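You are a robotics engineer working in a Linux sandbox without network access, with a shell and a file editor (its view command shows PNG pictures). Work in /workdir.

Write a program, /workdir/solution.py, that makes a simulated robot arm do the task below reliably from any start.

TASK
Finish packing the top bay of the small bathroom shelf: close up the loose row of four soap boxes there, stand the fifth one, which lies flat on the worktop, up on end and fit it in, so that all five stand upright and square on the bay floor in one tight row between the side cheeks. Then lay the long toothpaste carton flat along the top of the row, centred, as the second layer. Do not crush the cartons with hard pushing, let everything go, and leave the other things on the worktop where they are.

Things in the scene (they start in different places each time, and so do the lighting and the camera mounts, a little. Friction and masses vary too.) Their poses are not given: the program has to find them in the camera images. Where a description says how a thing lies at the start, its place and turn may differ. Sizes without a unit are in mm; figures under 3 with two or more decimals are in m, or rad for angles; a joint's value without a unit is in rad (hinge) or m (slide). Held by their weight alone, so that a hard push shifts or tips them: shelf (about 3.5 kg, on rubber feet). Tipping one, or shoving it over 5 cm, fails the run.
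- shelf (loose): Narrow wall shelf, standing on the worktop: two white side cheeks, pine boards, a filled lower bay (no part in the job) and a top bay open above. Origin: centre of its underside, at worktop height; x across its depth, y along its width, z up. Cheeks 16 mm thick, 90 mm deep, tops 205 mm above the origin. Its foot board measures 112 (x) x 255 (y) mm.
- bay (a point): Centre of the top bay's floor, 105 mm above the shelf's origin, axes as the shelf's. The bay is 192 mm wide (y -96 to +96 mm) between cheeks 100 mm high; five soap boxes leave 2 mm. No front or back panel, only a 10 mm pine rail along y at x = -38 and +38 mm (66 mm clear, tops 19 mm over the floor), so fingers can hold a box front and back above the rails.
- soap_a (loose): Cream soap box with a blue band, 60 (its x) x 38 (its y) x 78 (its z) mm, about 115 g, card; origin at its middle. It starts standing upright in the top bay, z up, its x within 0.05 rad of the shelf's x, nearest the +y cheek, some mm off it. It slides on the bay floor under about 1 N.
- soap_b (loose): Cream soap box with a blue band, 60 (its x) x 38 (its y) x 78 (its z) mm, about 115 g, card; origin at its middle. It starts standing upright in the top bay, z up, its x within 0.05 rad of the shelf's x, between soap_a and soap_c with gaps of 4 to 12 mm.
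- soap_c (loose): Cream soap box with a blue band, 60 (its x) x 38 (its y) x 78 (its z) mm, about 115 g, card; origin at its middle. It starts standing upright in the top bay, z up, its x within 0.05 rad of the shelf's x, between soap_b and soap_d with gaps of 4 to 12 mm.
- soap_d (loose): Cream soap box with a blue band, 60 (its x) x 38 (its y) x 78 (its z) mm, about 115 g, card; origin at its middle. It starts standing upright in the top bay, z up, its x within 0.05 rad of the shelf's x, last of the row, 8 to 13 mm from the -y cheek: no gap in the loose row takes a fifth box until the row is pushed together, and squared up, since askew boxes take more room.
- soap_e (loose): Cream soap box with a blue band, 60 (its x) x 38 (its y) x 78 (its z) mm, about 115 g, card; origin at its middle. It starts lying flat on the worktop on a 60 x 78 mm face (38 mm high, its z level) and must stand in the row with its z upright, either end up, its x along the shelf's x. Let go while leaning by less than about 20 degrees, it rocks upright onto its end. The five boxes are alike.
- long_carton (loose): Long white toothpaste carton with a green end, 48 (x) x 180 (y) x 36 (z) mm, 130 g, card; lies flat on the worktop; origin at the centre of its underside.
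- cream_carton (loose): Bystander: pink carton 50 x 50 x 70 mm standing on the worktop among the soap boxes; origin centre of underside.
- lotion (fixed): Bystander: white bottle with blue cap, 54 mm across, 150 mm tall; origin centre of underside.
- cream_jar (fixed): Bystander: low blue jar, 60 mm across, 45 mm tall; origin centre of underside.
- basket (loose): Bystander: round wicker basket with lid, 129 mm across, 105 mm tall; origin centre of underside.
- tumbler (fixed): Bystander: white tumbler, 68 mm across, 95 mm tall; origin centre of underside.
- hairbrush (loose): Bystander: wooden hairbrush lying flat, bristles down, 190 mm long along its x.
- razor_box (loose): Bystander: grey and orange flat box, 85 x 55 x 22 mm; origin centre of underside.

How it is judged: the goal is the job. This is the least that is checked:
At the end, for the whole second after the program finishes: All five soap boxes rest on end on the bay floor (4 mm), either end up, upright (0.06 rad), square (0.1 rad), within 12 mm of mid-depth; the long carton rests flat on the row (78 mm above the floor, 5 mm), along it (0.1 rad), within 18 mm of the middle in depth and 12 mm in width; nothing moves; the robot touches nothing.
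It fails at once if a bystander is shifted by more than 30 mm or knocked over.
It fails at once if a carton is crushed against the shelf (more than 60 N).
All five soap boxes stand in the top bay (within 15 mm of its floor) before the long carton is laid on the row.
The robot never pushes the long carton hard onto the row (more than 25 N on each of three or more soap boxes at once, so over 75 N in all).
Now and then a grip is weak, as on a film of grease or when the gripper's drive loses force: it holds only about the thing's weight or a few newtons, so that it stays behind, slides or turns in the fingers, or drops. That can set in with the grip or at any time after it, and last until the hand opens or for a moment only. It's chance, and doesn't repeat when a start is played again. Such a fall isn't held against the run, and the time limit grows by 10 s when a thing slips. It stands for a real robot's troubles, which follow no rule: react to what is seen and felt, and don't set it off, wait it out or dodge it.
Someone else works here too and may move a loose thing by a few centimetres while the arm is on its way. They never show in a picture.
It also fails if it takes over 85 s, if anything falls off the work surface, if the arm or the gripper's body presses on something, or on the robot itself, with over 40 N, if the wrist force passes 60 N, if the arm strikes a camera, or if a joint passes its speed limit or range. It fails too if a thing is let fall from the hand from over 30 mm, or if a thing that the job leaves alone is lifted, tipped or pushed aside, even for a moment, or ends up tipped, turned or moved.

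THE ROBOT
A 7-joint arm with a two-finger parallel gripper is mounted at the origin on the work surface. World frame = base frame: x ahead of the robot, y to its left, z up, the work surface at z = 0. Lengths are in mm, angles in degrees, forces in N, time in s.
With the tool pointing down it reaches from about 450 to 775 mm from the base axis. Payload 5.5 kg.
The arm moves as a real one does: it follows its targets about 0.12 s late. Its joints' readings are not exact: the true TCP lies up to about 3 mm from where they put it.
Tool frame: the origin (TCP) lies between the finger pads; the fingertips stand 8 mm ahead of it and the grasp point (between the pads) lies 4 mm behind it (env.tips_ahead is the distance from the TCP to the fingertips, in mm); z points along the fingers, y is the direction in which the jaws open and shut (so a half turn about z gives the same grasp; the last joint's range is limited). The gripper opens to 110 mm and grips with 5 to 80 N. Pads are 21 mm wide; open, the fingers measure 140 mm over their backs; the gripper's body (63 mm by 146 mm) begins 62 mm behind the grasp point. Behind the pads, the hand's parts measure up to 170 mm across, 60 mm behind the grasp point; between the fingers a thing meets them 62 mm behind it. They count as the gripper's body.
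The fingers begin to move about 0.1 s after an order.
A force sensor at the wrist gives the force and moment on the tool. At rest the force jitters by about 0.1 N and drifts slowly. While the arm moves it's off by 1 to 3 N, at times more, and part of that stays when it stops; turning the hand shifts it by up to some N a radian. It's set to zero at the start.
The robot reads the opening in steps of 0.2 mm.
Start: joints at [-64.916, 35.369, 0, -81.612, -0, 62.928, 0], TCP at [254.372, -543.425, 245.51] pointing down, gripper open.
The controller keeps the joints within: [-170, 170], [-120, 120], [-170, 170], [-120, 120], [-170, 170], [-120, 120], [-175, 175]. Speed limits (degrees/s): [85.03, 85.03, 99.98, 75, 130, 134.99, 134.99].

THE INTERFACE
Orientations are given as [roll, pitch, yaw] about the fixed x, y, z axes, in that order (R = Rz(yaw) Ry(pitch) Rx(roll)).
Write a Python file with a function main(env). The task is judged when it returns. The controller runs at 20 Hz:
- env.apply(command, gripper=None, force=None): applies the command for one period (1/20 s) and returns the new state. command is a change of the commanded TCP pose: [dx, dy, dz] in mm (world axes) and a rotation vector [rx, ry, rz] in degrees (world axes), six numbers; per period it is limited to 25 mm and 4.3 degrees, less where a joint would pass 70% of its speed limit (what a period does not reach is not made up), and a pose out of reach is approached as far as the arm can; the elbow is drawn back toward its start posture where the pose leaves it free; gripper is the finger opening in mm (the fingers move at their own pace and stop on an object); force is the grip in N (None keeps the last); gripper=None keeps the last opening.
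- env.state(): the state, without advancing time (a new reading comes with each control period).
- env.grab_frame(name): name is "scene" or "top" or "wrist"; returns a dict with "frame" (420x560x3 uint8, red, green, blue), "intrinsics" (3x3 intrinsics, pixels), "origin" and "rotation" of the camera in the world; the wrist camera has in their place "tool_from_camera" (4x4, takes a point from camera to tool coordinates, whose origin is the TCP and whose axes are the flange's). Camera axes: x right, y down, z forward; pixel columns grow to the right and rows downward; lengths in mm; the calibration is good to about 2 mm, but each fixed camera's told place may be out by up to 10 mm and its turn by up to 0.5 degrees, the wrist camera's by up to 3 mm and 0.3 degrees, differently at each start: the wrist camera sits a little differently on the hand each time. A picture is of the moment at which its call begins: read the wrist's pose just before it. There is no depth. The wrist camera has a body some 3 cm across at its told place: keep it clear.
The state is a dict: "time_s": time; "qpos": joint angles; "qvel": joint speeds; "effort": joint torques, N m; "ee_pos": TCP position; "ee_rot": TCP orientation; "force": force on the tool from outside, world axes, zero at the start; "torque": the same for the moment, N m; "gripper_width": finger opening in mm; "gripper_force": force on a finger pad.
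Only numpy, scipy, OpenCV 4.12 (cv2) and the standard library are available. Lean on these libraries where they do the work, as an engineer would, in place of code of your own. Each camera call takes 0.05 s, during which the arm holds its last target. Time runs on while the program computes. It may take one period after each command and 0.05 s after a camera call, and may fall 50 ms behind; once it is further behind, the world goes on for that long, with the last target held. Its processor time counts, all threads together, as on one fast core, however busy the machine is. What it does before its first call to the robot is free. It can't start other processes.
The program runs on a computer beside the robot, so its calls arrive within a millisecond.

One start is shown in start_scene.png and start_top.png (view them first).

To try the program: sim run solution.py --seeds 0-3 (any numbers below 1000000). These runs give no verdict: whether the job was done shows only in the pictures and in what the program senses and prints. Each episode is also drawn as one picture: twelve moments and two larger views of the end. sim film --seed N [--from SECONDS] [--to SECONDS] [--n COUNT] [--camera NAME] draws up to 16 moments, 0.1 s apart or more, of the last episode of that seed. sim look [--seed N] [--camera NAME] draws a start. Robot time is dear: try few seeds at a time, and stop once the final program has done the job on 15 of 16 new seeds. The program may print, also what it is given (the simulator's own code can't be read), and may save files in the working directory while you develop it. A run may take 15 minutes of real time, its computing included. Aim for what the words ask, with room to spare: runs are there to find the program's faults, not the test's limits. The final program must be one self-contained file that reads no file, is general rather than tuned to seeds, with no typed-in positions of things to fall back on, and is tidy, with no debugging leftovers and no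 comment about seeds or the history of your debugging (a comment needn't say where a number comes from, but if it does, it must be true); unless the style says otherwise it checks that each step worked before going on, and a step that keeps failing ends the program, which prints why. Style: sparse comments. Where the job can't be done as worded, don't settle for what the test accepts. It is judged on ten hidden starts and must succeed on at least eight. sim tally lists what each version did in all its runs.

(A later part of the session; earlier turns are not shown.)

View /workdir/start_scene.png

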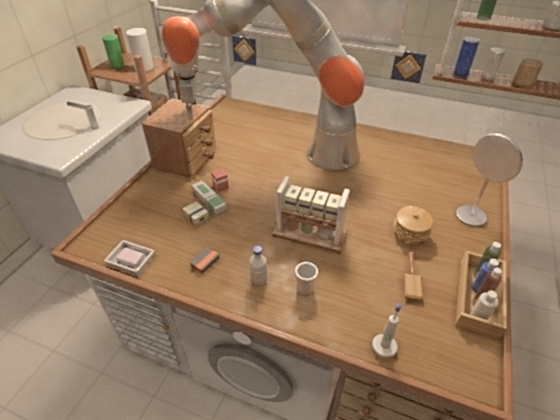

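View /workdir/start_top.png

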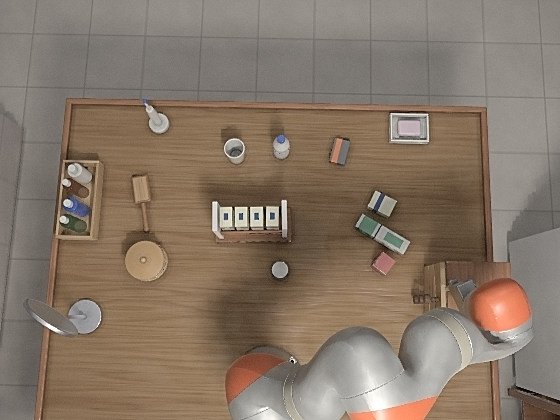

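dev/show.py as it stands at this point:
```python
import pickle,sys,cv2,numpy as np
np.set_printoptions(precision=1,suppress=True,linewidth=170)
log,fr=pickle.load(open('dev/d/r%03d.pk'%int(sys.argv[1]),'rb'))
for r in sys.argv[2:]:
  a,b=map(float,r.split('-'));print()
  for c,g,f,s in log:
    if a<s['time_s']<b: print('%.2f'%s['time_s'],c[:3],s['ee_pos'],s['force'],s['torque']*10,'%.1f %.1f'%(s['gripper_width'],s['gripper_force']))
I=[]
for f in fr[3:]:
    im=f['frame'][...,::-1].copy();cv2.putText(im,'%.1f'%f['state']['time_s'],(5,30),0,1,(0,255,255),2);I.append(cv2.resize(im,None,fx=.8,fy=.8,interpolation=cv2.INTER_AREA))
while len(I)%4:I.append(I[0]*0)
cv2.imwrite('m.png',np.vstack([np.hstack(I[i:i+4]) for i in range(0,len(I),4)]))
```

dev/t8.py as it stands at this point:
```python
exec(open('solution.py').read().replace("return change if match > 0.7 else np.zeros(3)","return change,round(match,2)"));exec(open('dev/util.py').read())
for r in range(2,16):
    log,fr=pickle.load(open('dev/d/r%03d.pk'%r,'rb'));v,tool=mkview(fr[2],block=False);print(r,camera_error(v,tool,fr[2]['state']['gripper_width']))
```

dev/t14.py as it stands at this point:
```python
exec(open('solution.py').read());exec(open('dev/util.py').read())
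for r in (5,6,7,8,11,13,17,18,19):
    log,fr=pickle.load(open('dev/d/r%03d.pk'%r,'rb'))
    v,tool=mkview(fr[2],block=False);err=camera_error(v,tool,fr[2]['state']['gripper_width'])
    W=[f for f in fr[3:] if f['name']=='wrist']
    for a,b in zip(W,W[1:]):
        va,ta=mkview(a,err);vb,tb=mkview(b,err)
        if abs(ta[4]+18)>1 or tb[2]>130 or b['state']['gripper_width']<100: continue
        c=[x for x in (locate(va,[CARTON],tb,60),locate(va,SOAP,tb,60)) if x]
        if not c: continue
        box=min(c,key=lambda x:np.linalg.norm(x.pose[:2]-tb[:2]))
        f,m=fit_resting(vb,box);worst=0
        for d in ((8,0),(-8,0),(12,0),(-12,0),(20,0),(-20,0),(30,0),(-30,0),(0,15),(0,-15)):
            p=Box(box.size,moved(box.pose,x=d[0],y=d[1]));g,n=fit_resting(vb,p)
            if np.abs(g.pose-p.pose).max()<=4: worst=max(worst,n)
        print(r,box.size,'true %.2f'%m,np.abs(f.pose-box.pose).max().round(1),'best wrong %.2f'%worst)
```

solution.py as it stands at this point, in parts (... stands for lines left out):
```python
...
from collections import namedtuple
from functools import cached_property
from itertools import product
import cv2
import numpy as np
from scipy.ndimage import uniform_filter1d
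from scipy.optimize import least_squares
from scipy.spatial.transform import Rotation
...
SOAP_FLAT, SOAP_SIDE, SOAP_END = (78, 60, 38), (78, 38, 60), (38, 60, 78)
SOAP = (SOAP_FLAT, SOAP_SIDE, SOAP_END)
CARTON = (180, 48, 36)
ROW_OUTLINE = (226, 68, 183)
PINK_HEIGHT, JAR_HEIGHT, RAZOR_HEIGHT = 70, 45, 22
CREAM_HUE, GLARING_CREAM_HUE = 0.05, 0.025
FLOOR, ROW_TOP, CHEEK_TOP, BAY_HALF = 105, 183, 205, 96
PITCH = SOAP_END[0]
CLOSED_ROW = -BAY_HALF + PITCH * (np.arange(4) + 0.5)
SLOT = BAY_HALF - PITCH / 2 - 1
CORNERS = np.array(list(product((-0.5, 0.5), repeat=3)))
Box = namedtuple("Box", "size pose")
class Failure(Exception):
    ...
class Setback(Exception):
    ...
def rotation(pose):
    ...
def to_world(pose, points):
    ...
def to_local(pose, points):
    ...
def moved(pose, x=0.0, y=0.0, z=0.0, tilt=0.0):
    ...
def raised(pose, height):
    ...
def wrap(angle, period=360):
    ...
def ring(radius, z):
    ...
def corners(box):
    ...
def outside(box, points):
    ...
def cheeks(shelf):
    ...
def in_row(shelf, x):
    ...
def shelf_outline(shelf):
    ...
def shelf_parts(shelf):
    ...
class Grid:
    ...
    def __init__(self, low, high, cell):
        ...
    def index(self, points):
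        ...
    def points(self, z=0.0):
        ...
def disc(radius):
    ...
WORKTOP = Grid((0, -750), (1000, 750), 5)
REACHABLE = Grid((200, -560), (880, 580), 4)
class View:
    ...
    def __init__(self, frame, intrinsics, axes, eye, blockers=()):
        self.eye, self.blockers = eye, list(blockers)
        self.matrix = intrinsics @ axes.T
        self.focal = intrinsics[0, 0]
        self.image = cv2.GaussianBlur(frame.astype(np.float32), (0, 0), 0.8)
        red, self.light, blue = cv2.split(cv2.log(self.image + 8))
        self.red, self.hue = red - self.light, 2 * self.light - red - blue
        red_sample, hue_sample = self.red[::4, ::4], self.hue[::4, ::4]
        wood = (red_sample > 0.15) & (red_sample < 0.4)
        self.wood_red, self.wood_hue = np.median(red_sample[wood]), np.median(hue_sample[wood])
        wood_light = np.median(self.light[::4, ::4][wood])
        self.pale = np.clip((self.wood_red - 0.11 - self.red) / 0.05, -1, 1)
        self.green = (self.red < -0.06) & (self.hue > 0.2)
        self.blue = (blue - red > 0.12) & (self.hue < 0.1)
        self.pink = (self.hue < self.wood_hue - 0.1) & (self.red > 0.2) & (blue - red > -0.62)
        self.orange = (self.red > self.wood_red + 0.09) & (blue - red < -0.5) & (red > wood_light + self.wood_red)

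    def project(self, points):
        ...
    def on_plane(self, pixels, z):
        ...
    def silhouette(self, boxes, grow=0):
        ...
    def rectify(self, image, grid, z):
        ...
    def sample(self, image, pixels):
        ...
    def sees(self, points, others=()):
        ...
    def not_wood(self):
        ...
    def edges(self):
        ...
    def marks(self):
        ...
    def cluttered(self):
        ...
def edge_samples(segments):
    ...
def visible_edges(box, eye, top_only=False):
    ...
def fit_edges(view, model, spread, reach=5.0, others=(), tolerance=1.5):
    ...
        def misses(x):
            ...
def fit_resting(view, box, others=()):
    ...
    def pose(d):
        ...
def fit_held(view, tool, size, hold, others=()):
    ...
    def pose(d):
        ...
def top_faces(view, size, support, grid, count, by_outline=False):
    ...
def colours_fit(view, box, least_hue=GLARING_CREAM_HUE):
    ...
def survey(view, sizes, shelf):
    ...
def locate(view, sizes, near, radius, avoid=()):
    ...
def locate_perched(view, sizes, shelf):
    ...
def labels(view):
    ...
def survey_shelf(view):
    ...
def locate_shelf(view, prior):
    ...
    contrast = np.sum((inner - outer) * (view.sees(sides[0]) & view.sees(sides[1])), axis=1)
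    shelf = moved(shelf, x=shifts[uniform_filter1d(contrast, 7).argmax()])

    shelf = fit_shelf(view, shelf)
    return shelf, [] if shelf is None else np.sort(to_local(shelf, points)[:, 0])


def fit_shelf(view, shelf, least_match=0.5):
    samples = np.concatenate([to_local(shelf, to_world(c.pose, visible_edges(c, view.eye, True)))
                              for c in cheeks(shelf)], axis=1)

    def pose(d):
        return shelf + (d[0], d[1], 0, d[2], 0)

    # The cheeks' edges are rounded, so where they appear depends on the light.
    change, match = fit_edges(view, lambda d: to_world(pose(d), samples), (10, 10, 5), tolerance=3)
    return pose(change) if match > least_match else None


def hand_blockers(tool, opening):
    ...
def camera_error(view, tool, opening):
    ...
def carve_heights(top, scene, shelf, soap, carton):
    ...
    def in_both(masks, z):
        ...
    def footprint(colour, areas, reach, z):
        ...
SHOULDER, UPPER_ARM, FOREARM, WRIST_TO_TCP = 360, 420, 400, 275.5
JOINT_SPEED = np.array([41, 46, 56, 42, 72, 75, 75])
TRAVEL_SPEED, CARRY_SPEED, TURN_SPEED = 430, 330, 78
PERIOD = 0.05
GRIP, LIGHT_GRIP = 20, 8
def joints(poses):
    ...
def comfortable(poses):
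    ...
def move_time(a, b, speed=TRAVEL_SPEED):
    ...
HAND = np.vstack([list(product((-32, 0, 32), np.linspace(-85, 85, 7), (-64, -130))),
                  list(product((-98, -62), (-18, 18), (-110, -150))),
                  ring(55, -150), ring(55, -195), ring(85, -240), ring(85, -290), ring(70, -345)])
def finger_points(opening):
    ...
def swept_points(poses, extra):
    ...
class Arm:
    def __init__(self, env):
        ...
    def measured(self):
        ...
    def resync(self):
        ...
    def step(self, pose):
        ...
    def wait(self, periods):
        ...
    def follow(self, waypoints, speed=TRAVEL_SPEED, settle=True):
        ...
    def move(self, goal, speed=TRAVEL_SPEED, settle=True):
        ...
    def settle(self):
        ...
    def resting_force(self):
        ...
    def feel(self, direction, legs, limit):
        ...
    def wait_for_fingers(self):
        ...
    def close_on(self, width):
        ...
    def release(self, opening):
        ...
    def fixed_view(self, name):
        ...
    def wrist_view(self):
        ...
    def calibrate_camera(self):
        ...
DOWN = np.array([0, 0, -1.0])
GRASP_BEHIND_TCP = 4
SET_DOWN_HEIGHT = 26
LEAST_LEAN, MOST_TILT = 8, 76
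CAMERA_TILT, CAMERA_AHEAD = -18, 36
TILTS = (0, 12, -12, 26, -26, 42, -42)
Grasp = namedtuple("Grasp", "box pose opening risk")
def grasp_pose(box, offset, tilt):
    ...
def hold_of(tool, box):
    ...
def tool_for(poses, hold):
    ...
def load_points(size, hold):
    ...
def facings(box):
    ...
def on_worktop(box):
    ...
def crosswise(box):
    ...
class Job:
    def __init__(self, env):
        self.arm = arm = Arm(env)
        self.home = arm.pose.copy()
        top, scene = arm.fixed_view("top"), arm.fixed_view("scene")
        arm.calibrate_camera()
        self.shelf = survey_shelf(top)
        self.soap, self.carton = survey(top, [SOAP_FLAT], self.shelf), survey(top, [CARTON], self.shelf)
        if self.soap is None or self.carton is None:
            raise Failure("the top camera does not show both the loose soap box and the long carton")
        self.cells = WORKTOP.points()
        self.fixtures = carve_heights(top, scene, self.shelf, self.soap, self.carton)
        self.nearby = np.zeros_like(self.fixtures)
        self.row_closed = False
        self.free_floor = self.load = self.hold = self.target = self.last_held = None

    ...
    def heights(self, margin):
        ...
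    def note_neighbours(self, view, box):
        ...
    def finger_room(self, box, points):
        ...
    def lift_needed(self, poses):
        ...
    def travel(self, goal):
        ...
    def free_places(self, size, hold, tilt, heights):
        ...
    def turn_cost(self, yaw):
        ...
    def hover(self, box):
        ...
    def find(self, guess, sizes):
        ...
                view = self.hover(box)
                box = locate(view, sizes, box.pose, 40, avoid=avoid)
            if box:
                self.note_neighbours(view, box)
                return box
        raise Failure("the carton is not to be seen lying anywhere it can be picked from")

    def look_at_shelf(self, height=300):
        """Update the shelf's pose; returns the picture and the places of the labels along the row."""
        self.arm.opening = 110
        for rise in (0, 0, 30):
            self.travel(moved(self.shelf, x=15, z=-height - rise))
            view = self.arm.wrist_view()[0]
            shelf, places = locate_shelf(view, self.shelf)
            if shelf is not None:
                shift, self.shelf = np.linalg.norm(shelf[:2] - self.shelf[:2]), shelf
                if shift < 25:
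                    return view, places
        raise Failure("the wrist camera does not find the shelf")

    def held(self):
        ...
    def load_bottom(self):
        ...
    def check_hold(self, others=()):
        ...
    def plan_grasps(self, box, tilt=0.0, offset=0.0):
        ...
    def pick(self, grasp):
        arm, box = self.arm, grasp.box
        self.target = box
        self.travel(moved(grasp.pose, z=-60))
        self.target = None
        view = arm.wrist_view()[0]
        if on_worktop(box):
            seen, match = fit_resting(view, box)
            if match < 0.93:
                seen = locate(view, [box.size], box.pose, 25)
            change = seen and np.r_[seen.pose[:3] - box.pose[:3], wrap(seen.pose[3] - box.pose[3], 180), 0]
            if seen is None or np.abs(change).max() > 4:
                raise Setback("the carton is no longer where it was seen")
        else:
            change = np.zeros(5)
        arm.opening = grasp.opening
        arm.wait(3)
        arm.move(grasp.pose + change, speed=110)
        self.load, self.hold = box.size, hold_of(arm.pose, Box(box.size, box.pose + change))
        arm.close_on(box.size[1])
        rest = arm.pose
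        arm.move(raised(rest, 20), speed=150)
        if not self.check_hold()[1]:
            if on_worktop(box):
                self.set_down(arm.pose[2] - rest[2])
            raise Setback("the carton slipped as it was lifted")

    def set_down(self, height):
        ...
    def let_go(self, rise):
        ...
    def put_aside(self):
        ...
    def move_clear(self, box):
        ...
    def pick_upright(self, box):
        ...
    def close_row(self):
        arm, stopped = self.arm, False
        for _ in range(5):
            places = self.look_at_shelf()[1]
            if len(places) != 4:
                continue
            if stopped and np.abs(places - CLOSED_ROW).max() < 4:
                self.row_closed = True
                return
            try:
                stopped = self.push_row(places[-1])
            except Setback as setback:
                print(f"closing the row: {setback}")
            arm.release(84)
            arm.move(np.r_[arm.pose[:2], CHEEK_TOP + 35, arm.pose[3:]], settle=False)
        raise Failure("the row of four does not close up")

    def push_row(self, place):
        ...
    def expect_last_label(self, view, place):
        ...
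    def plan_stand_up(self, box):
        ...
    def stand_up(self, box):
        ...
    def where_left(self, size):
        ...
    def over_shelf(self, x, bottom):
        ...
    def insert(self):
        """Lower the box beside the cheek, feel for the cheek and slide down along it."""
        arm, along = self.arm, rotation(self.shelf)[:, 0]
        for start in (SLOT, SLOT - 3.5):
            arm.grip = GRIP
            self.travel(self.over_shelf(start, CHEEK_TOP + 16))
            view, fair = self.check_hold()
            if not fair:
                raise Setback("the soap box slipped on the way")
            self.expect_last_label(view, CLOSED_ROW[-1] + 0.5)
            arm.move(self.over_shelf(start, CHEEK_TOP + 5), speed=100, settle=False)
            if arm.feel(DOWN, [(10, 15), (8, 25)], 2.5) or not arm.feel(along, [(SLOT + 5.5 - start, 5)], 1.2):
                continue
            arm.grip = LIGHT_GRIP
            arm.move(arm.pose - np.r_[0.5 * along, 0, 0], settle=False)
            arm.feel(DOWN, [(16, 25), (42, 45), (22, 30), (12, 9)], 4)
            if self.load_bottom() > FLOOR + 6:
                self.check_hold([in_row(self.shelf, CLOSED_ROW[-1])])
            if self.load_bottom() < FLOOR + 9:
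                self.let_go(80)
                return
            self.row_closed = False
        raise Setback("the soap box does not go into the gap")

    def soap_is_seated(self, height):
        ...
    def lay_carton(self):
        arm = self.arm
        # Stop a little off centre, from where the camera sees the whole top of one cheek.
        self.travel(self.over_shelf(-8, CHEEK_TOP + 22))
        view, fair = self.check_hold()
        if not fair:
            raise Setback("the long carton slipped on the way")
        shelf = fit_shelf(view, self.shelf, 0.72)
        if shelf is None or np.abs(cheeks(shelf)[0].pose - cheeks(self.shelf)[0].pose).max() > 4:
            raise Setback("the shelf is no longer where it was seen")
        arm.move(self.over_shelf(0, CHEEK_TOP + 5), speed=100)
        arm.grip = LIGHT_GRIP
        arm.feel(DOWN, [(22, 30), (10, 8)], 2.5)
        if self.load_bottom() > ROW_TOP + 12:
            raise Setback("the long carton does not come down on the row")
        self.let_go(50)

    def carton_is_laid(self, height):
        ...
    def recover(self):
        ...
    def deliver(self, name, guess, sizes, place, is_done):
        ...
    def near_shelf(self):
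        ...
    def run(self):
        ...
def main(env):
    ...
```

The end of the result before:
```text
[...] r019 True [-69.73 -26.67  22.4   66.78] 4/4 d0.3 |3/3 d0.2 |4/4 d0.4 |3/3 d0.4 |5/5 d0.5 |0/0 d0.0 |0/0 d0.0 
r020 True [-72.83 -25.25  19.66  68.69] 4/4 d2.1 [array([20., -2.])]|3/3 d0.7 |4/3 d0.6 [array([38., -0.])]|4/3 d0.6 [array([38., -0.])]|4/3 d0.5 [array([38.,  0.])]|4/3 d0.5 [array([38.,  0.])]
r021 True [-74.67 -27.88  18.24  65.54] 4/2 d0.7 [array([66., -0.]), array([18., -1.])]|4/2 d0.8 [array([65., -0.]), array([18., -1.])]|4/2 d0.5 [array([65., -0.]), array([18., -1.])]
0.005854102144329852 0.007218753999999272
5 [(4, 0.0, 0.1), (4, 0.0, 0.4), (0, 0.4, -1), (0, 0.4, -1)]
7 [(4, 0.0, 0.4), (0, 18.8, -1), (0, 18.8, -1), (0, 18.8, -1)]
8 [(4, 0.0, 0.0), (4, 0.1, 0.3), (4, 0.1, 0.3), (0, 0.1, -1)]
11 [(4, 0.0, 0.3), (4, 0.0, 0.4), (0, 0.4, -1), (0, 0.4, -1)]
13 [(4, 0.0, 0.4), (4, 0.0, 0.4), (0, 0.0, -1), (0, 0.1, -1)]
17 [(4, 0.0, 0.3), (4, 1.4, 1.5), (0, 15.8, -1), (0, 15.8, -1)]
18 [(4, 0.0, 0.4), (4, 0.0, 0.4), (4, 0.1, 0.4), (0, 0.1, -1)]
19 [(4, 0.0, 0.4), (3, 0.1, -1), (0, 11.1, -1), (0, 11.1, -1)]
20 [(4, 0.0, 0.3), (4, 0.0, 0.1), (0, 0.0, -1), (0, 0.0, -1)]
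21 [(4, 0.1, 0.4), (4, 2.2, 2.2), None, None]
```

```bash
cd /workdir && python3 - <<'E'
s=open('solution.py').read()
a='''        for _ in range(5):
            places = self.look_at_shelf()[1]
'''
assert a in s
s=s.replace(a,'''        for height in (300, 300, 335, 300, 335):
            places = self.look_at_shelf(height)[1]
''').replace("def look_at_shelf(self, height=300):","def look_at_shelf(self, height):")
open('solution.py','w').write(s)
E
cat > dev/t19.py <<'E'
exec(open('solution.py').read());exec(open('dev/util.py').read())
def st(view,box):
    lid = Box((box.size[0] - 6, box.size[1] - 6, 0), moved(box.pose, z=-box.size[2] / 2))
    face = view.silhouette([lid]) & ~view.silhouette(view.blockers)
    if box.size==CARTON: return 'C g%.2f h%.2f r%.2f p%.2f'%(view.green[face].mean(),np.percentile(view.hue[face],85),np.percentile(view.red[face],15),view.pale[face].mean())
    return 'S h%.3f p%.2f'%(np.percentile(view.hue[face],65),view.pale[face].mean())
for r in (2,5,6,7,8,9,11,13,17,18,19,20,21):
    log,fr=pickle.load(open('dev/d/r%03d.pk'%r,'rb'))
    v,tool=mkview(fr[2],block=False);err=camera_error(v,tool,fr[2]['state']['gripper_width'])
    top=mkview(fr[0])[0];s0=survey_shelf(top);out=[st(top,survey(top,[CARTON],s0))]
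    for f in fr[3:]:
        if f['name']!='wrist':continue
        v,t=mkview(f,err)
        if abs(t[4]+18)>1 or t[2]>330 or f['state']['gripper_width']<100: continue
        c=[x for x in (locate(v,[CARTON],t,60),locate(v,SOAP,t,60)) if x]
        if c: out.append(st(v,min(c,key=lambda x:np.linalg.norm(x.pose[:2]-t[:2]))))
    print(r,' | '.join(out))
E
python3 dev/t19.py
```

```text
2 C g0.47 h0.35 r-0.21 p1.00 | S h0.072 p1.00 | S h0.073 p1.00 | C g0.50 h0.31 r-0.16 p1.00
5 C g0.46 h0.35 r-0.23 p1.00 | S h0.075 p1.00 | S h0.075 p1.00 | C g0.50 h0.32 r-0.18 p1.00
6 C g0.45 h0.35 r-0.22 p1.00 | S h0.072 p1.00 | S h0.071 p1.00 | C g0.49 h0.32 r-0.18 p1.00
7 C g0.41 h0.32 r-0.20 p0.99 | S h0.068 p1.00 | S h0.069 p1.00 | C g0.48 h0.29 r-0.15 p1.00
8 C g0.45 h0.35 r-0.21 p0.98 | S h0.081 p1.00 | S h0.079 p1.00 | S h0.080 p1.00 | C g0.49 h0.32 r-0.17 p1.00 | C g0.49 h0.32 r-0.17 p1.00
9 C g0.44 h0.34 r-0.21 p0.99 | S h0.078 p1.00 | S h0.079 p1.00 | S h0.079 p1.00 | C g0.49 h0.30 r-0.16 p1.00 | C g0.49 h0.30 r-0.16 p1.00
11 C g0.42 h0.33 r-0.20 p1.00 | S h0.070 p1.00 | S h0.070 p1.00 | C g0.49 h0.31 r-0.17 p1.00 | C g0.50 h0.31 r-0.17 p1.00 | C g0.49 h0.31 r-0.17 p1.00
13 C g0.47 h0.36 r-0.22 p1.00 | S h0.066 p1.00 | S h0.065 p1.00 | C g0.49 h0.31 r-0.16 p1.00
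17 C g0.39 h0.29 r-0.17 p0.99 | S h0.081 p1.00 | S h0.081 p1.00 | C g0.49 h0.32 r-0.16 p1.00
18 C g0.45 h0.34 r-0.20 p1.00 | S h0.083 p1.00 | S h0.082 p1.00 | S h0.083 p1.00 | C g0.49 h0.32 r-0.16 p1.00 | C g0.49 h0.33 r-0.17 p1.00
19 C g0.44 h0.31 r-0.18 p0.98 | S h0.064 p1.00 | S h0.064 p1.00 | C g0.48 h0.28 r-0.15 p1.00 | C g0.48 h0.27 r-0.14 p1.00 | C g0.48 h0.27 r-0.14 p1.00
20 C g0.43 h0.32 r-0.19 p1.00
21 C g0.39 h0.28 r-0.17 p1.00
```

```bash
cd /workdir && sed -i 's/self.green = (self.red < -0.06) & (self.hue > 0.2)/self.green = (self.red < -0.05) \& (self.hue > 0.16)/' solution.py && grep -n "self.green =" solution.py && sim run solution.py --seeds 300-301
```

```text
149:        self.green = (self.red < -0.05) & (self.hue > 0.16)
seed 300: ran (47.27 s, 0.82 s of it while the program computed)
  peaks (forces smoothed over 0.04 s; joint_speed as a share of its limit): {'wrist_N': 10.71, 'joint_speed': 0.7}; upsets: ['soap_e was moved 15 mm at 10.7 s']
  printed:
    soap box: seated, row at [-76.9 -38.7  -0.6  37.7  77.3] mm
    long carton: off centre by -0.4 mm along and -0.4 mm across, turned 0.2 degrees
    done: five soap boxes in the row, the long carton on top
seed 301: ran (101.58 s, 2.23 s of it while the program computed)
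  peaks (forces smoothed over 0.04 s; joint_speed as a share of its limit): {'wrist_N': 16.37, 'joint_speed': 0.58}; upsets: ['soap_e was moved 23 mm at 10.4 s']
  printed:
    soap box: the carton slipped as it was lifted
    soap box: seated, row at [-78.3 -39.8  -1.7  36.8  76. ] mm
    long carton: the shelf is no longer where it was seen
    long carton: the carton is no longer where it was seen
    long carton: the carton is no longer where it was seen
    long carton: the carton is no longer where it was seen
    long carton: the carton is no longer where it was seen
    long carton: the shelf is no longer where it was seen
    long carton: the shelf is no longer where it was seen
    long carton: the shelf is no longer where it was seen
    stopped: the long carton could not be put in its place
seed 300 drawn, picture: /workdir/pics/film_40_300.png
seed 301 drawn, picture: /workdir/pics/film_40_301.png
2 run
```

```bash
cd /workdir && cat dev/wrap.py; (cat solution.py dev/wrap.py; cat <<'E'

_rec = Job.recover
def _r(self):
    if self.arm.state['time_s']>30 and self.target is None and not self.arm.held_width and getattr(self,'alarm',0): raise Failure('cut short')
    if self.load==CARTON: self.alarm=1
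    _rec(self)
Job.recover=_r
E
) > dev/dev.py; sim run dev/dev.py --seeds 301; python3 dev/show.py 22
```

View /workdir/m.png

```text

import pickle as _p, traceback as _tb, os as _os, builtins as _b
np.set_printoptions(precision=1,suppress=True,linewidth=200)
_main=main
class _Env:
    def __init__(s,env): s.e=env;s.log=[];s.fr=[];s.tips_ahead=8
    def state(s): return s.e.state()
    def apply(s,c,g=None,f=None):
        st=s.e.apply(c,g,f);s.log.append((c,g,f,st));return st
    def grab_frame(s,n):
        st=s.e.state();f=s.e.grab_frame(n);s.fr.append(dict(f,state=st,name=n));return f
#HOOK
def main(env):
    global print
    E=_Env(env)
    print=lambda *a:_b.print('%.1f'%env.state()['time_s'],*a)
    try:_main(E)
    except BaseException: _b.print(_tb.format_exc())
    finally:
        n='/workdir/dev/d/r%03d.pk'%len(_os.listdir('/workdir/dev/d'));_p.dump((E.log,E.fr),open(n,'wb'));_b.print(n)
seed 301: stopped at 85.00 s: out of time (85.0 s, 1.09 s of it while the program computed)
  peaks (forces smoothed over 0.04 s; joint_speed as a share of its limit): {'wrist_N': 17.34, 'joint_speed': 0.58}; upsets: ['soap_e was moved 23 mm at 10.5 s']
  printed:
    34.2 soap box: seated, row at [-78.1 -40.   -1.6  36.2  76.1] mm
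    41.9 long carton: the shelf is no longer where it was seen
    54.3 long carton: the shelf is no longer where it was seen
    66.6 long carton: the shelf is no longer where it was seen
    79.0 long carton: the shelf is no longer where it was seen
    Traceback (most recent call last):
      File "/workdir/dev/dev.py", line 1225, in main
        try:_main(E)
            ~~~~~^^^
      File "/workdir/dev/dev.py", line 1205, in main
        Job(env).run()
        ~~~~~~~~~~~~^^
      File "/workdir/dev/dev.py", line 1200, in run
        self.deliver("long carton", self.carton, [CARTON], self.lay_carton, self.carton_is_laid)
        ~~~~~~~~~~~~^^^^^^^^^^^^^^^^^^^^^^^^^^^^^^^^^^^^^^^^^^^^^^^^^^^^^^^^^^^^^^^^^^^^^^^^^^^^
      File "/workdir/dev/dev.py", line 1169, in deliver
        box = self.find(guess, sizes)
      File "/workdir/dev/dev.py", line 853, in find
        view = self.hover(guess)
      File "/workdir/dev/dev.py", line 842, in hover
        self.travel(poses[np.argmax(comfortable(poses))])
        ~~~~~~~~~~~^^^^^^^^^^^^^^^^^^^^^^^^^^^^^^^^^^^^^^
      File "/workdir/dev/dev.py", line 811, in travel
        self.arm.follow([*path, goal], CARRY_SPEED if self.arm.held_width else TRAVEL_SPEED)
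        ~~~~~~~~~~~~~~~^^^^^^^^^^^^^^^^^^^^^^^^^^^^^^^^^^^^^^^^^^^^^^^^^^^^^^^^^^^^^^^^^^^^^
      File "/workdir/dev/dev.py", line 603, in follow
        self.step(pose)
        ~~~~~~~~~^^^^^^
      File "/workdir/dev/dev.py", line 578, in step
        self.state = self.env.apply(np.r_[pose[:3] - self.pose[:3], turn], self.opening, self.grip)
                     ~~~~~~~~~~~~~~^^^^^^^^^^^^^^^^^^^^^^^^^^^^^^^^^^^^^^^^^^^^^^^^^^^^^^^^^^^^^^^^
      File "/workdir/dev/dev.py", line 1217, in apply
        st=s.e.apply(c,g,f);s.log.append((c,g,f,st));return st
    Over: ended
    
    /workdir/dev/d/r022.pk
seed 301 drawn, picture: /workdir/pics/film_41_301.png
1 run
```

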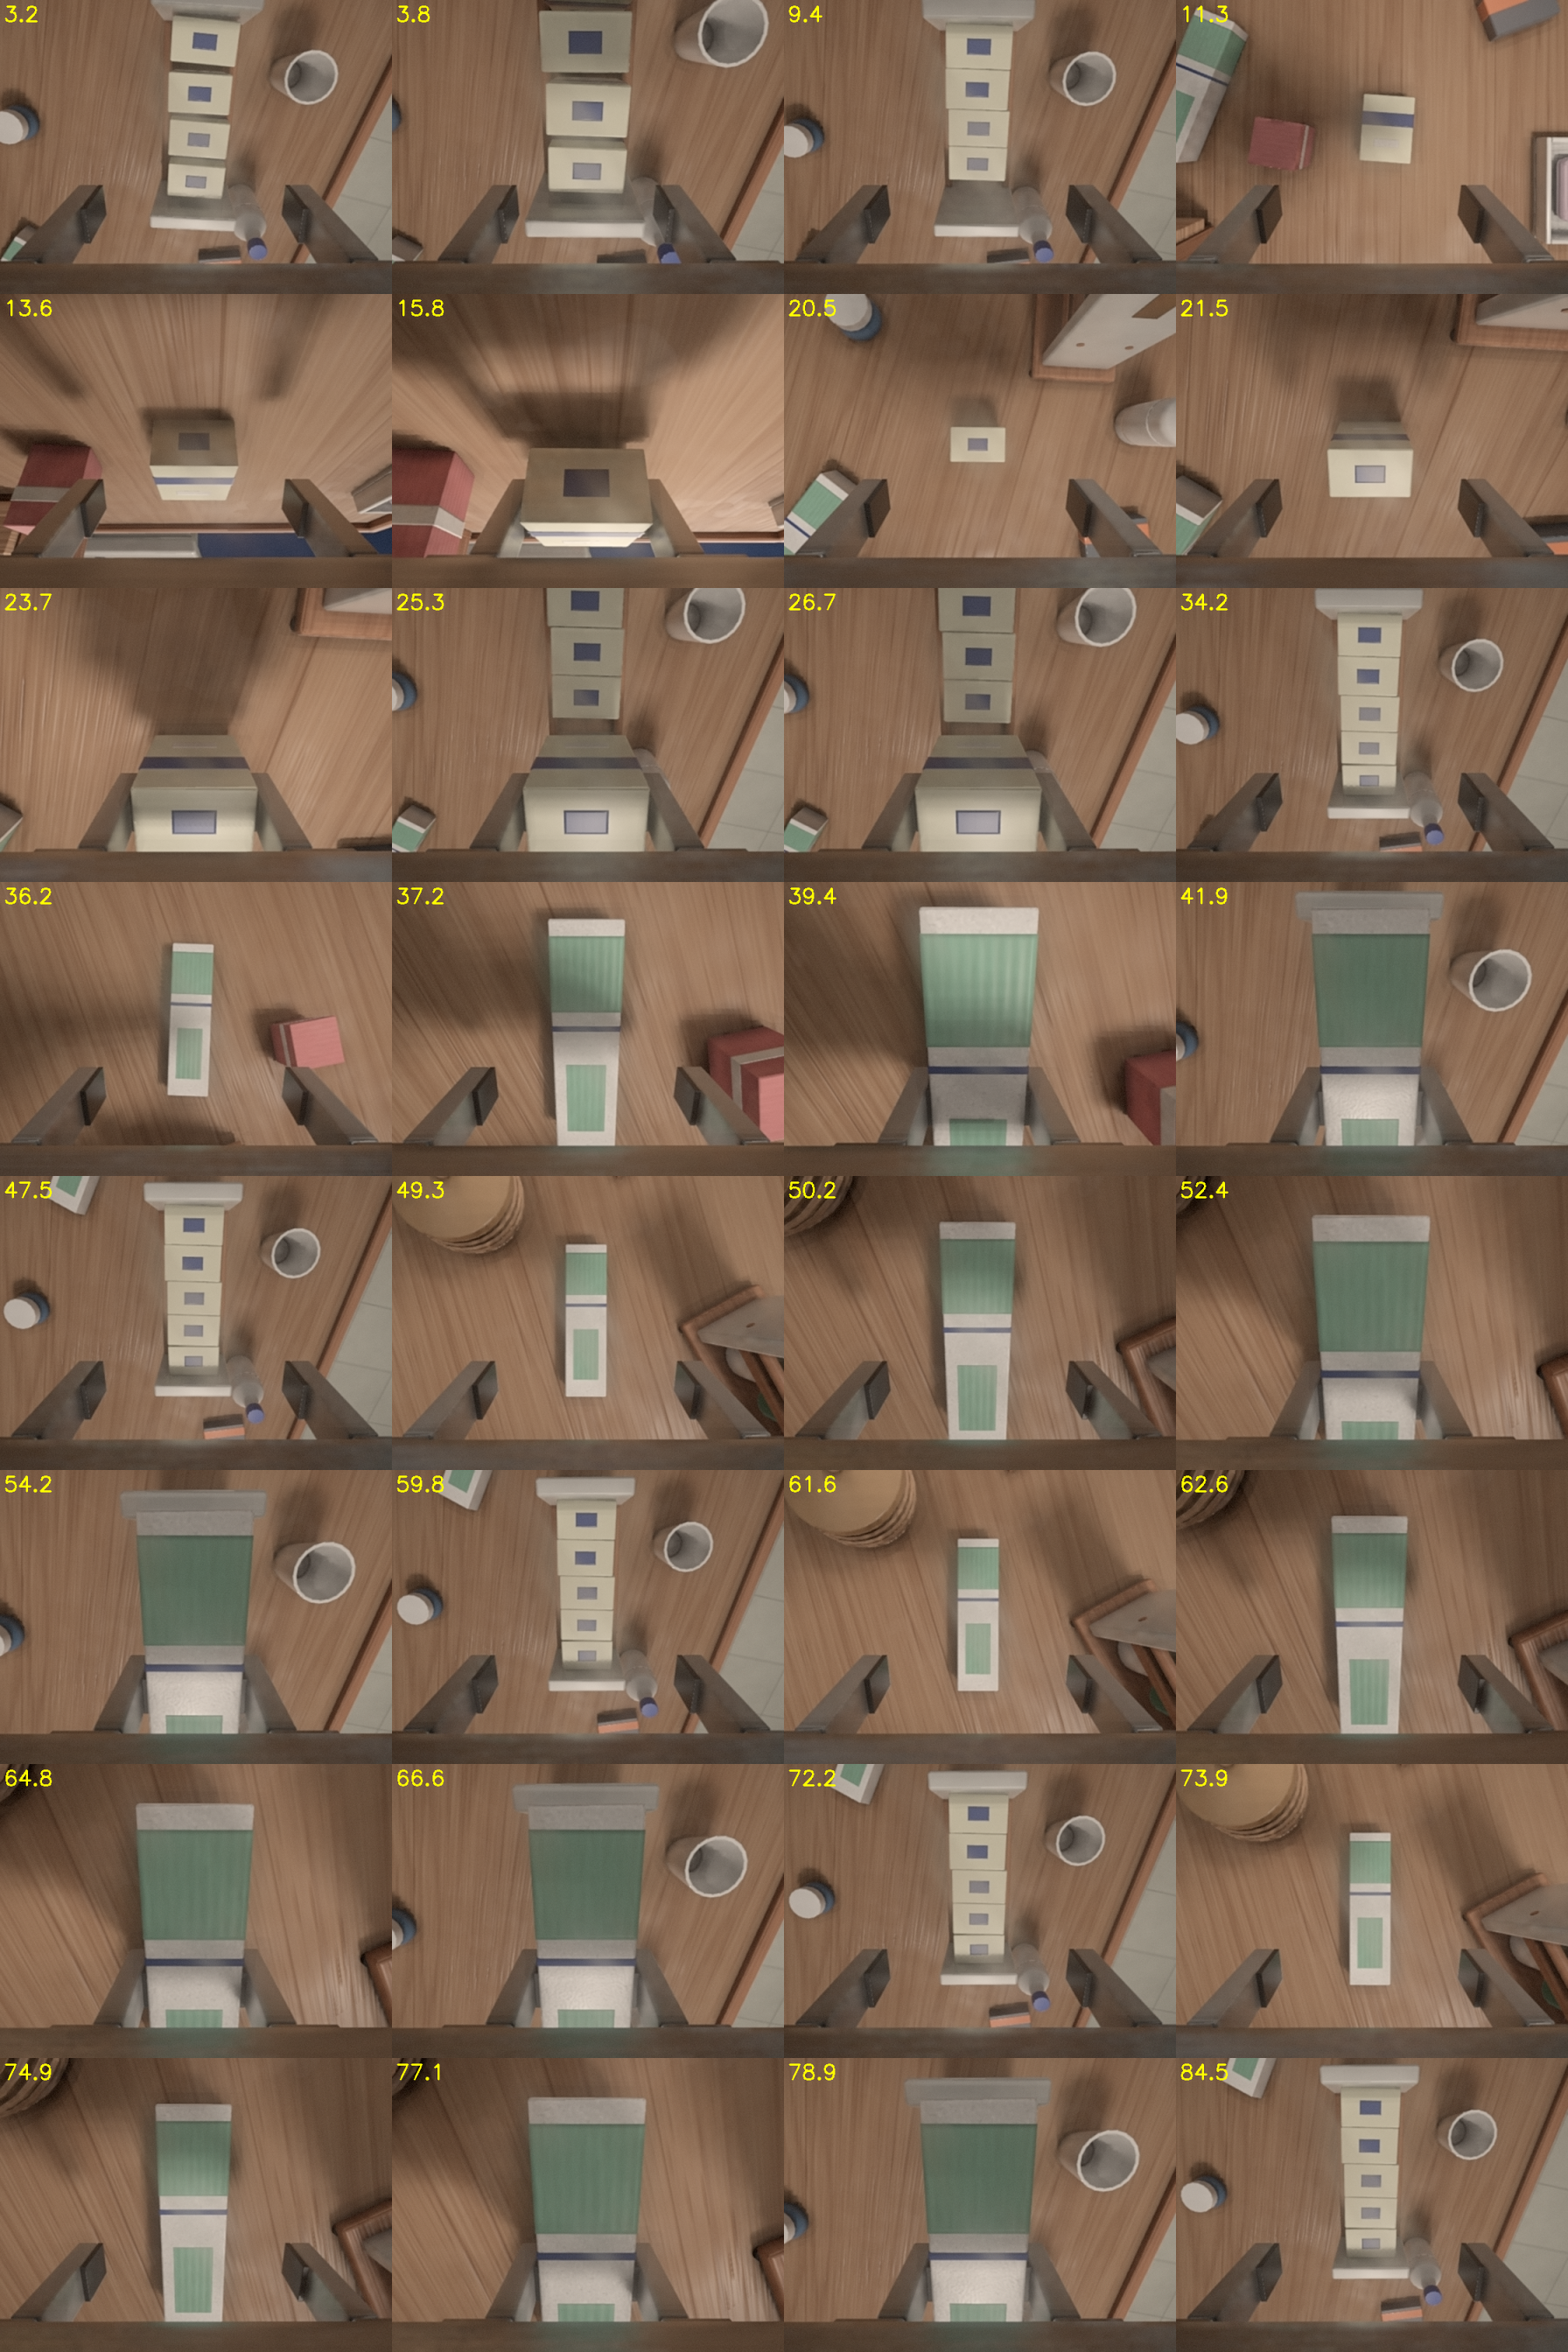

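View /workdir/pics/film_40_301.png

```bash
cd /workdir && cat > dev/t20.py <<'E'
exec(open('solution.py').read());exec(open('dev/util.py').read())
def shares(v,sh):
    out=[]
    for xs,ys in (((-106,-102),(-39,-36)),((-106,-102),(36,39)),((-108,),np.linspace(-36,36,13)),((-120,),np.linspace(-36,36,13))):
        P=to_world(sh,list(product(xs,ys,(-CHEEK_TOP,))));s=v.sees(P)
        out.append(np.mean(v.sample(v.pale,v.project(P)[None])[0][s]) if s.any() else np.nan)
    return np.array(out)
for r in (5,6,7,8,9,11,13,17,18,19,22):
    log,fr=pickle.load(open('dev/d/r%03d.pk'%r,'rb'))
    v,tool=mkview(fr[2],block=False);err=camera_error(v,tool,fr[2]['state']['gripper_width'])
    sh,pl=locate_shelf(mkview(fr[3],err)[0],survey_shelf(mkview(fr[0])[0]))
    for f in fr[3:]:
        if f['name']!='wrist':continue
        v,tool=mkview(f,err);loc=to_local(sh,tool[:3]);w=f['state']['gripper_width']
        if np.abs(loc[:2]).max()>45 or abs(tool[4])>5 or not(w>100 and tool[2]>290 or abs(w-48)<2):continue
        if w<50:
            v.blockers.append(Box((183,51,39),moved(tool,z=-1)))
            print(r,shares(v,sh),'moved:',*[shares(v,moved(sh,x=d[0],y=d[1])).round(1) for d in((15,0),(-15,0),(0,15))])
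        else:
            s,_=locate_shelf(v,sh); sh=sh if s is None else s
E
python3 dev/t20.py; sed -i 's/for r in (5,6,7,8,11,13,17,18,19)/for r in (22,)/' dev/t14.py; python3 dev/t14.py
```

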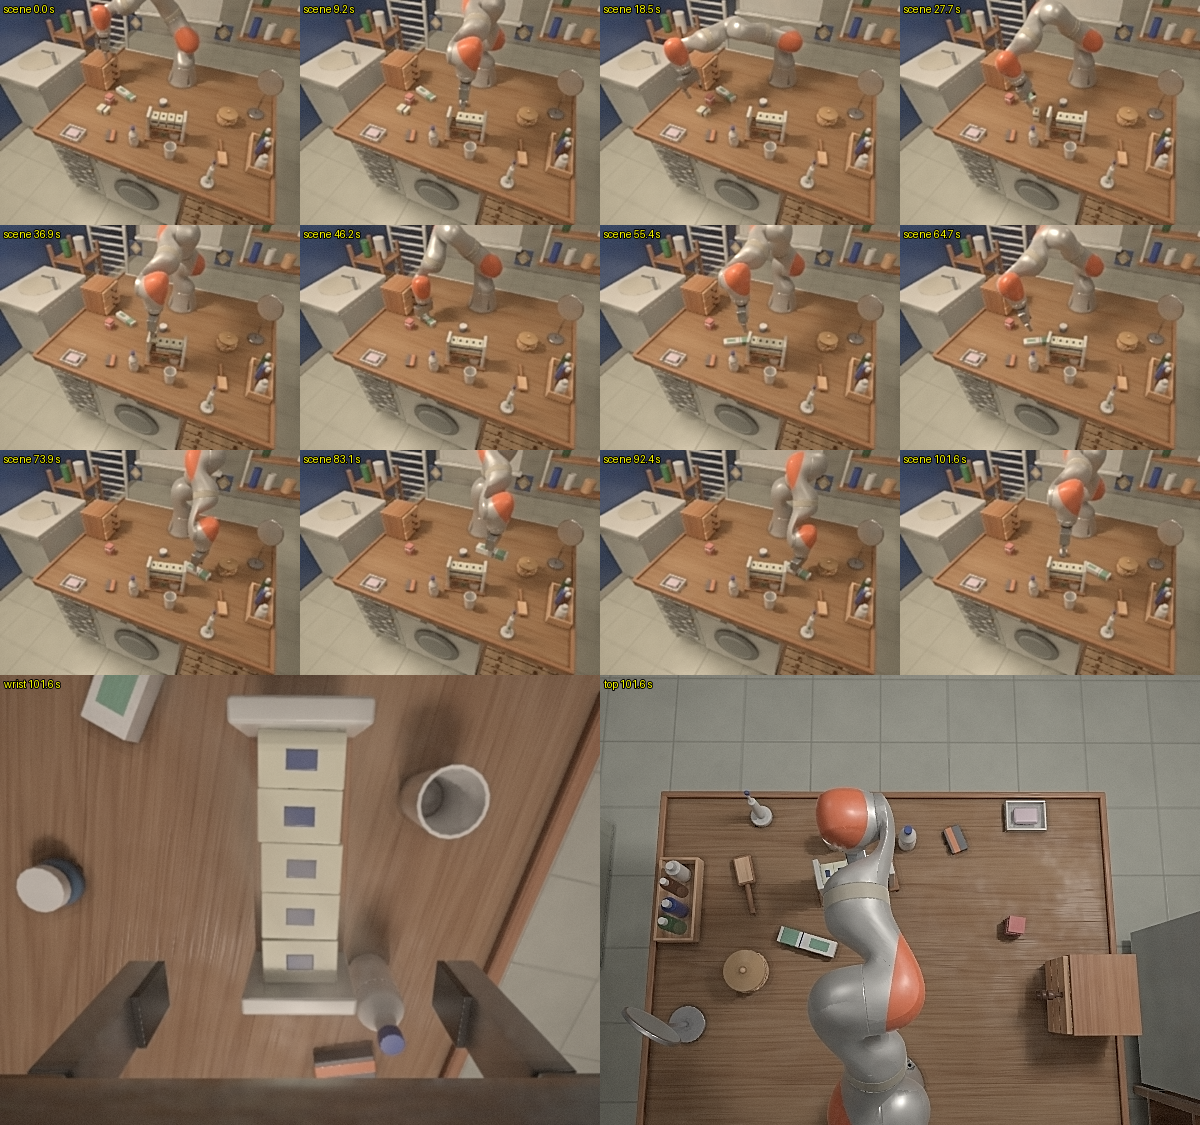

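```text
5 [ 1.  1.  1. nan] moved: [nan -1. nan  1.] [nan nan nan nan] [ 1.  -1.   0.7  nan]
6 [ 1.  1.  1. nan] moved: [nan nan nan  1.] [nan nan nan nan] [ 1.  -1.   0.7  nan]
7 [ 1.  1.  1. nan] moved: [nan -1. nan  1.] [nan nan nan nan] [ 1.  -1.   0.7  nan]
8 [ 1.  1.  1. nan] moved: [nan -1. nan  1.] [nan nan nan nan] [ 1.  -1.   0.8  nan]
9 [ 1.  1.  1. nan] moved: [-1. nan nan  1.] [nan nan nan nan] [ 1.  -1.   0.8  nan]
11 [ 1.  1.  1. nan] moved: [nan nan nan  1.] [nan nan nan nan] [ 1.  -1.   0.8  nan]
13 [ 1.  1.  1. nan] moved: [nan nan nan  1.] [nan nan nan nan] [ 1.  -1.   0.8  nan]
17 [ 1.  1.  1. nan] moved: [nan -1. nan  1.] [nan nan nan nan] [ 1.  -1.   0.8  nan]
18 [ 1.  1.  1. nan] moved: [nan nan nan  1.] [nan nan nan nan] [ 1.  -1.   0.7  nan]
18 [ 1.  1.  1. nan] moved: [nan nan nan  1.] [nan nan nan nan] [ 1.  -1.   0.8  nan]
19 [nan  1. nan nan] moved: [nan -1. nan nan] [nan -1. -1. -1.] [ nan -1.  -0.1 -1. ]
22 [ 1.  1.  1. nan] moved: [nan nan nan  1.] [-1. -1. nan nan] [ 1.  -1.   0.8  nan]
22 [ 1.  1.  1. -1.] moved: [nan nan nan nan] [-1. -1. nan nan] [ 1.  -1.   0.8 -1. ]
22 [ 1.  1.  1. -1.] moved: [nan nan nan  1.] [-1. -1. nan nan] [ 1.  -1.   0.7 -1. ]
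22 [ 1.  1.  1. -1.] moved: [nan nan nan nan] [-1. -1. nan nan] [ 1.  -1.   0.8 -1. ]
22 (78, 60, 38) true 0.87 0.3 best wrong 0.51
22 (38, 60, 78) true 0.83 0.1 best wrong 0.40
22 (180, 48, 36) true 1.00 0.7 best wrong 1.00
22 (180, 48, 36) true 1.00 0.7 best wrong 1.00
22 (180, 48, 36) true 1.00 0.7 best wrong 0.99
22 (180, 48, 36) true 1.00 0.7 best wrong 1.00
```

```bash
cd /workdir && python3 - <<'E'
s=open('solution.py').read()
def rep(a,b):
    global s
    assert s.count(a)==1,a
    s=s.replace(a,b)
rep('''        # Stop a little off centre, from where the camera sees the whole top of one cheek.
        self.travel(self.over_shelf(-8, CHEEK_TOP + 22))
''','''        # Stop a little off centre, from where the camera sees past one cheek.
        self.travel(self.over_shelf(-12, CHEEK_TOP + 22))
''')
rep('''        shelf = fit_shelf(view, self.shelf, 0.72)
        if shelf is None or np.abs(cheeks(shelf)[0].pose - cheeks(self.shelf)[0].pose).max() > 4:
            raise Setback("the shelf is no longer where it was seen")
''','''        # The carton hides most of the shelf, so a doubt that outlasts a fresh look is left to touch.
        if not self.shelf_doubted and cheek_has_moved(view, self.shelf):
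            self.shelf_doubted = True
            raise Setback("the shelf is no longer where it was seen")
''')
rep("        self.row_closed = False\n        self.free_floor","        self.row_closed = self.shelf_doubted = False\n        self.free_floor")
rep("def fit_shelf(view, shelf, least_match=0.5):","def fit_shelf(view, shelf):")
rep('''    return pose(change) if match > least_match else None
''','''    return pose(change) if match > 0.5 else None


def cheek_has_moved(view, shelf):
    """True if wood shows where the top of the row's cheek should be, or white all along beyond it."""
    def pale_at(out, across):
        points = to_world(shelf, [(-BAY_HALF - out, y, -CHEEK_TOP) for y in across])
        return (view.sample(view.pale, view.project(points)[None])[0] > 0)[view.sees(points)]

    top, beyond = pale_at(9, (-38, 38)), pale_at(23, np.linspace(-36, 36, 13))
    return not top.all() or (len(beyond) > 3 and beyond.all())
''')
rep('''            seen, match = fit_resting(view, box)
            if match < 0.93:
                seen = locate(view, [box.size], box.pose, 25)
            change = seen and np.r_[seen.pose[:3] - box.pose[:3], wrap(seen.pose[3] - box.pose[3], 180), 0]
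            if seen is None or np.abs(change).max() > 4:
                raise Setback("the carton is no longer where it was seen")
''','''            seen, match = fit_resting(view, box, shelf_parts(self.shelf))
            change = seen.pose - box.pose
            rival = locate(view, [box.size], box.pose, 25)
            elsewhere = (rival and np.linalg.norm(rival.pose[:2] - seen.pose[:2]) > 4
                         and fit_resting(view, rival, shelf_parts(self.shelf))[1] > match + 0.1)
            if match < 0.55 or np.abs(change).max() > 4 or elsewhere:
                raise Setback("the carton is no longer where it was seen")
''')
open('solution.py','w').write(s)
E
cat > dev/t21.py <<'E'
exec(open('solution.py').read());exec(open('dev/util.py').read())
def alarm(view,box,sh):
    seen, match = fit_resting(view, box, shelf_parts(sh));change = seen.pose - box.pose
    rival = locate(view, [box.size], box.pose, 25)
    e=(rival and np.linalg.norm(rival.pose[:2] - seen.pose[:2]) > 4 and fit_resting(view, rival, shelf_parts(sh))[1] > match + 0.1)
    return int(bool(match < 0.55 or np.abs(change).max() > 4 or e)),match
for r in (5,6,7,8,11,13,17,18,19,22):
    log,fr=pickle.load(open('dev/d/r%03d.pk'%r,'rb'))
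    v,tool=mkview(fr[2],block=False);err=camera_error(v,tool,fr[2]['state']['gripper_width'])
    sh,pl=locate_shelf(mkview(fr[3],err)[0],survey_shelf(mkview(fr[0])[0]))
    W=[f for f in fr[3:] if f['name']=='wrist']
    for a,b,c3 in zip(W,W[1:],W[2:]):
        va,ta=mkview(a,err);vb,tb=mkview(b,err)
        if abs(ta[4]+18)>1 or tb[2]>130 or b['state']['gripper_width']<100: continue
        c=[x for x in (locate(va,[CARTON],tb,60),locate(va,SOAP,tb,60)) if x]
        if not c: continue
        box=min(c,key=lambda x:np.linalg.norm(x.pose[:2]-tb[:2]))
        box=Box(box.size,np.r_[box.pose[:3],tb[3]+wrap(box.pose[3]-tb[3],180),0])
        hm=None
        if c3['state']['gripper_width']<100:
            vc,tc=mkview(c3,err);h=hold_of(raised(tc,-20),box);h2,hm=fit_held(vc,tc,box.size,h);hm=(round(hm,2),(h2-h).round(1))
        print(r,box.size,'true %d %.2f'%alarm(vb,box,sh),'moved',[alarm(vb,Box(box.size,moved(box.pose,x=d[0],y=d[1])),sh)[0] for d in ((10,0),(-10,0),(20,0),(-20,0),(30,0),(-30,0),(0,15),(12,-15))],'held',hm)
    for f in W:
        v,tool=mkview(f,err)
        if abs(f['state']['gripper_width']-48)<2 and np.abs(to_local(sh,tool[:3])[:2]).max()<45 and r!=19:
            v.blockers.append(Box((183,51,39),moved(tool,z=-1)))
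            print('   cheek',cheek_has_moved(v,sh),[bool(cheek_has_moved(v,moved(sh,x=d[0],y=d[1]))) for d in((12,0),(-12,0),(0,15),(20,-20))])
E
python3 dev/t21.py
```

```text
5 (78, 60, 38) true 0 1.00 moved [1, 1, 1, 1, 1, 1, 1, 1] held (0.9, array([0.4, 0.8, 1.3]))
5 (38, 60, 78) true 0 0.95 moved [1, 1, 1, 1, 1, 1, 1, 1] held (0.96, array([1.1, 1.1, 0.1]))
5 (180, 48, 36) true 0 1.00 moved [1, 1, 0, 1, 1, 0, 1, 1] held (0.99, array([-0.3, -0.1, -0.5]))
   cheek False [True, False, True, True]
6 (78, 60, 38) true 0 0.95 moved [1, 1, 1, 1, 1, 1, 1, 1] held (0.92, array([0.5, 0.9, 0.1]))
6 (38, 60, 78) true 0 1.00 moved [1, 1, 1, 1, 1, 1, 1, 1] held (0.95, array([0.2, 0.9, 0.3]))
6 (180, 48, 36) true 0 1.00 moved [0, 1, 1, 1, 1, 1, 1, 1] held (0.91, array([-1. , -0.3, -0.8]))
   cheek False [True, False, True, True]
7 (78, 60, 38) true 0 0.98 moved [1, 1, 1, 1, 1, 1, 1, 1] held (1.0, array([1.1, 0.5, 2.1]))
7 (38, 60, 78) true 0 0.92 moved [1, 1, 1, 1, 1, 1, 1, 1] held (0.94, array([0.5, 1.9, 0.5]))
7 (180, 48, 36) true 0 1.00 moved [0, 1, 1, 1, 1, 1, 1, 1] held (0.91, array([-1.1, -0.6, -1.1]))
   cheek False [True, False, True, True]
8 (78, 60, 38) true 0 0.94 moved [1, 1, 1, 1, 1, 1, 1, 1] held (0.4, array([ 0.5, -2.4,  6.9]))
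8 (78, 60, 38) true 0 0.98 moved [1, 1, 1, 1, 1, 1, 1, 1] held (0.93, array([ 1. , -0.3,  1.5]))
8 (38, 60, 78) true 0 0.99 moved [1, 1, 1, 1, 1, 1, 1, 1] held (0.99, array([0.2, 0.6, 0.2]))
8 (180, 48, 36) true 0 1.00 moved [0, 1, 1, 1, 1, 1, 1, 1] held (0.41, array([ 0.2,  3.2, -1.9]))
8 (180, 48, 36) true 0 1.00 moved [0, 1, 1, 1, 1, 1, 1, 1] held (0.94, array([-0.7, -0.9, -0.7]))
   cheek False [True, False, True, True]
11 (78, 60, 38) true 0 1.00 moved [1, 1, 1, 1, 1, 1, 1, 1] held (1.0, array([ 0.8,  0.1, -0.3]))
11 (38, 60, 78) true 0 0.96 moved [1, 1, 1, 1, 1, 1, 1, 1] held (0.96, array([-0.4, -0.5,  0.3]))
11 (180, 48, 36) true 0 1.00 moved [0, 0, 0, 1, 1, 1, 1, 1] held (0.91, array([-1.3, -1.1, -0.6]))
11 (180, 48, 36) true 0 1.00 moved [0, 1, 1, 1, 1, 1, 1, 1] held (0.91, array([-1.3, -0.9, -1.1]))
   cheek False [True, False, True, True]
13 (78, 60, 38) true 0 0.85 moved [1, 1, 1, 1, 1, 1, 1, 1] held (0.87, array([0.5, 0.5, 0.7]))
13 (38, 60, 78) true 0 0.85 moved [1, 1, 1, 1, 1, 1, 1, 1] held (0.77, array([ 0.5,  0.5, -0.1]))
13 (180, 48, 36) true 0 0.98 moved [0, 1, 1, 1, 1, 1, 1, 1] held (0.93, array([-1.2, -1.2, -0.8]))
   cheek False [True, False, True, True]
17 (78, 60, 38) true 0 1.00 moved [1, 1, 1, 1, 1, 1, 1, 1] held (0.94, array([ 0.5,  0.1, -0.1]))
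17 (38, 60, 78) true 0 0.90 moved [1, 1, 1, 1, 1, 1, 1, 1] held (0.86, array([0.6, 2.3, 0. ]))
17 (180, 48, 36) true 0 1.00 moved [0, 0, 1, 1, 1, 1, 1, 1] held (0.93, array([-0.7, -1. , -0.9]))
   cheek False [True, False, True, True]
18 (78, 60, 38) true 0 1.00 moved [1, 1, 1, 1, 1, 1, 1, 1] held (1.0, array([ 0. ,  0.3, -0.3]))
18 (38, 60, 78) true 0 0.99 moved [1, 1, 1, 1, 1, 1, 1, 1] held (1.0, array([ 0.4, -0.2, -0.5]))
18 (38, 60, 78) true 0 0.80 moved [1, 1, 1, 1, 1, 1, 1, 1] held (0.97, array([0.1, 0.7, 0.6]))
18 (180, 48, 36) true 0 1.00 moved [0, 1, 1, 1, 1, 1, 1, 1] held (0.9, array([-0.9, -0.3, -1.2]))
18 (180, 48, 36) true 0 1.00 moved [0, 1, 1, 1, 1, 1, 1, 1] held (0.89, array([-1. , -0.1, -1.5]))
   cheek False [True, False, True, True]
   cheek False [True, False, True, True]
19 (78, 60, 38) true 0 0.99 moved [1, 1, 1, 1, 1, 1, 1, 1] held (0.96, array([ 0.4,  0.1, -0.1]))
19 (38, 60, 78) true 0 0.73 moved [1, 1, 1, 1, 1, 1, 1, 1] held (0.92, array([-0.4, -0. ,  0.5]))
19 (180, 48, 36) true 0 0.99 moved [1, 1, 1, 1, 1, 1, 1, 1] held None
19 (180, 48, 36) true 0 0.97 moved [1, 1, 1, 1, 1, 1, 1, 1] held None
19 (180, 48, 36) true 0 1.00 moved [1, 1, 1, 1, 1, 1, 1, 1] held (0.93, array([-0.1, -2. ,  0.4]))
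22 (78, 60, 38) true 0 0.67 moved [1, 1, 1, 1, 1, 1, 1, 1] held (0.97, array([ 0.1, -0.1,  0.2]))
22 (38, 60, 78) true 0 0.83 moved [1, 1, 1, 1, 1, 1, 1, 1] held (0.82, array([-0.4, -0.1,  0.5]))
22 (180, 48, 36) true 0 1.00 moved [0, 0, 1, 1, 1, 1, 1, 1] held (0.88, array([-0.8, -0.3, -1.2]))
22 (180, 48, 36) true 0 1.00 moved [0, 1, 1, 1, 1, 1, 1, 1] held (0.93, array([-0.7, -0.1, -1.4]))
22 (180, 48, 36) true 0 1.00 moved [0, 1, 1, 1, 1, 0, 1, 1] held (0.89, array([-0.7, -0. , -1.6]))
22 (180, 48, 36) true 0 1.00 moved [0, 1, 1, 1, 1, 0, 1, 1] held (0.9, array([-0.7, -0.1, -1.6]))
   cheek False [True, True, True, True]
   cheek False [True, True, True, True]
   cheek False [True, True, True, True]
   cheek False [True, True, True, True]
```

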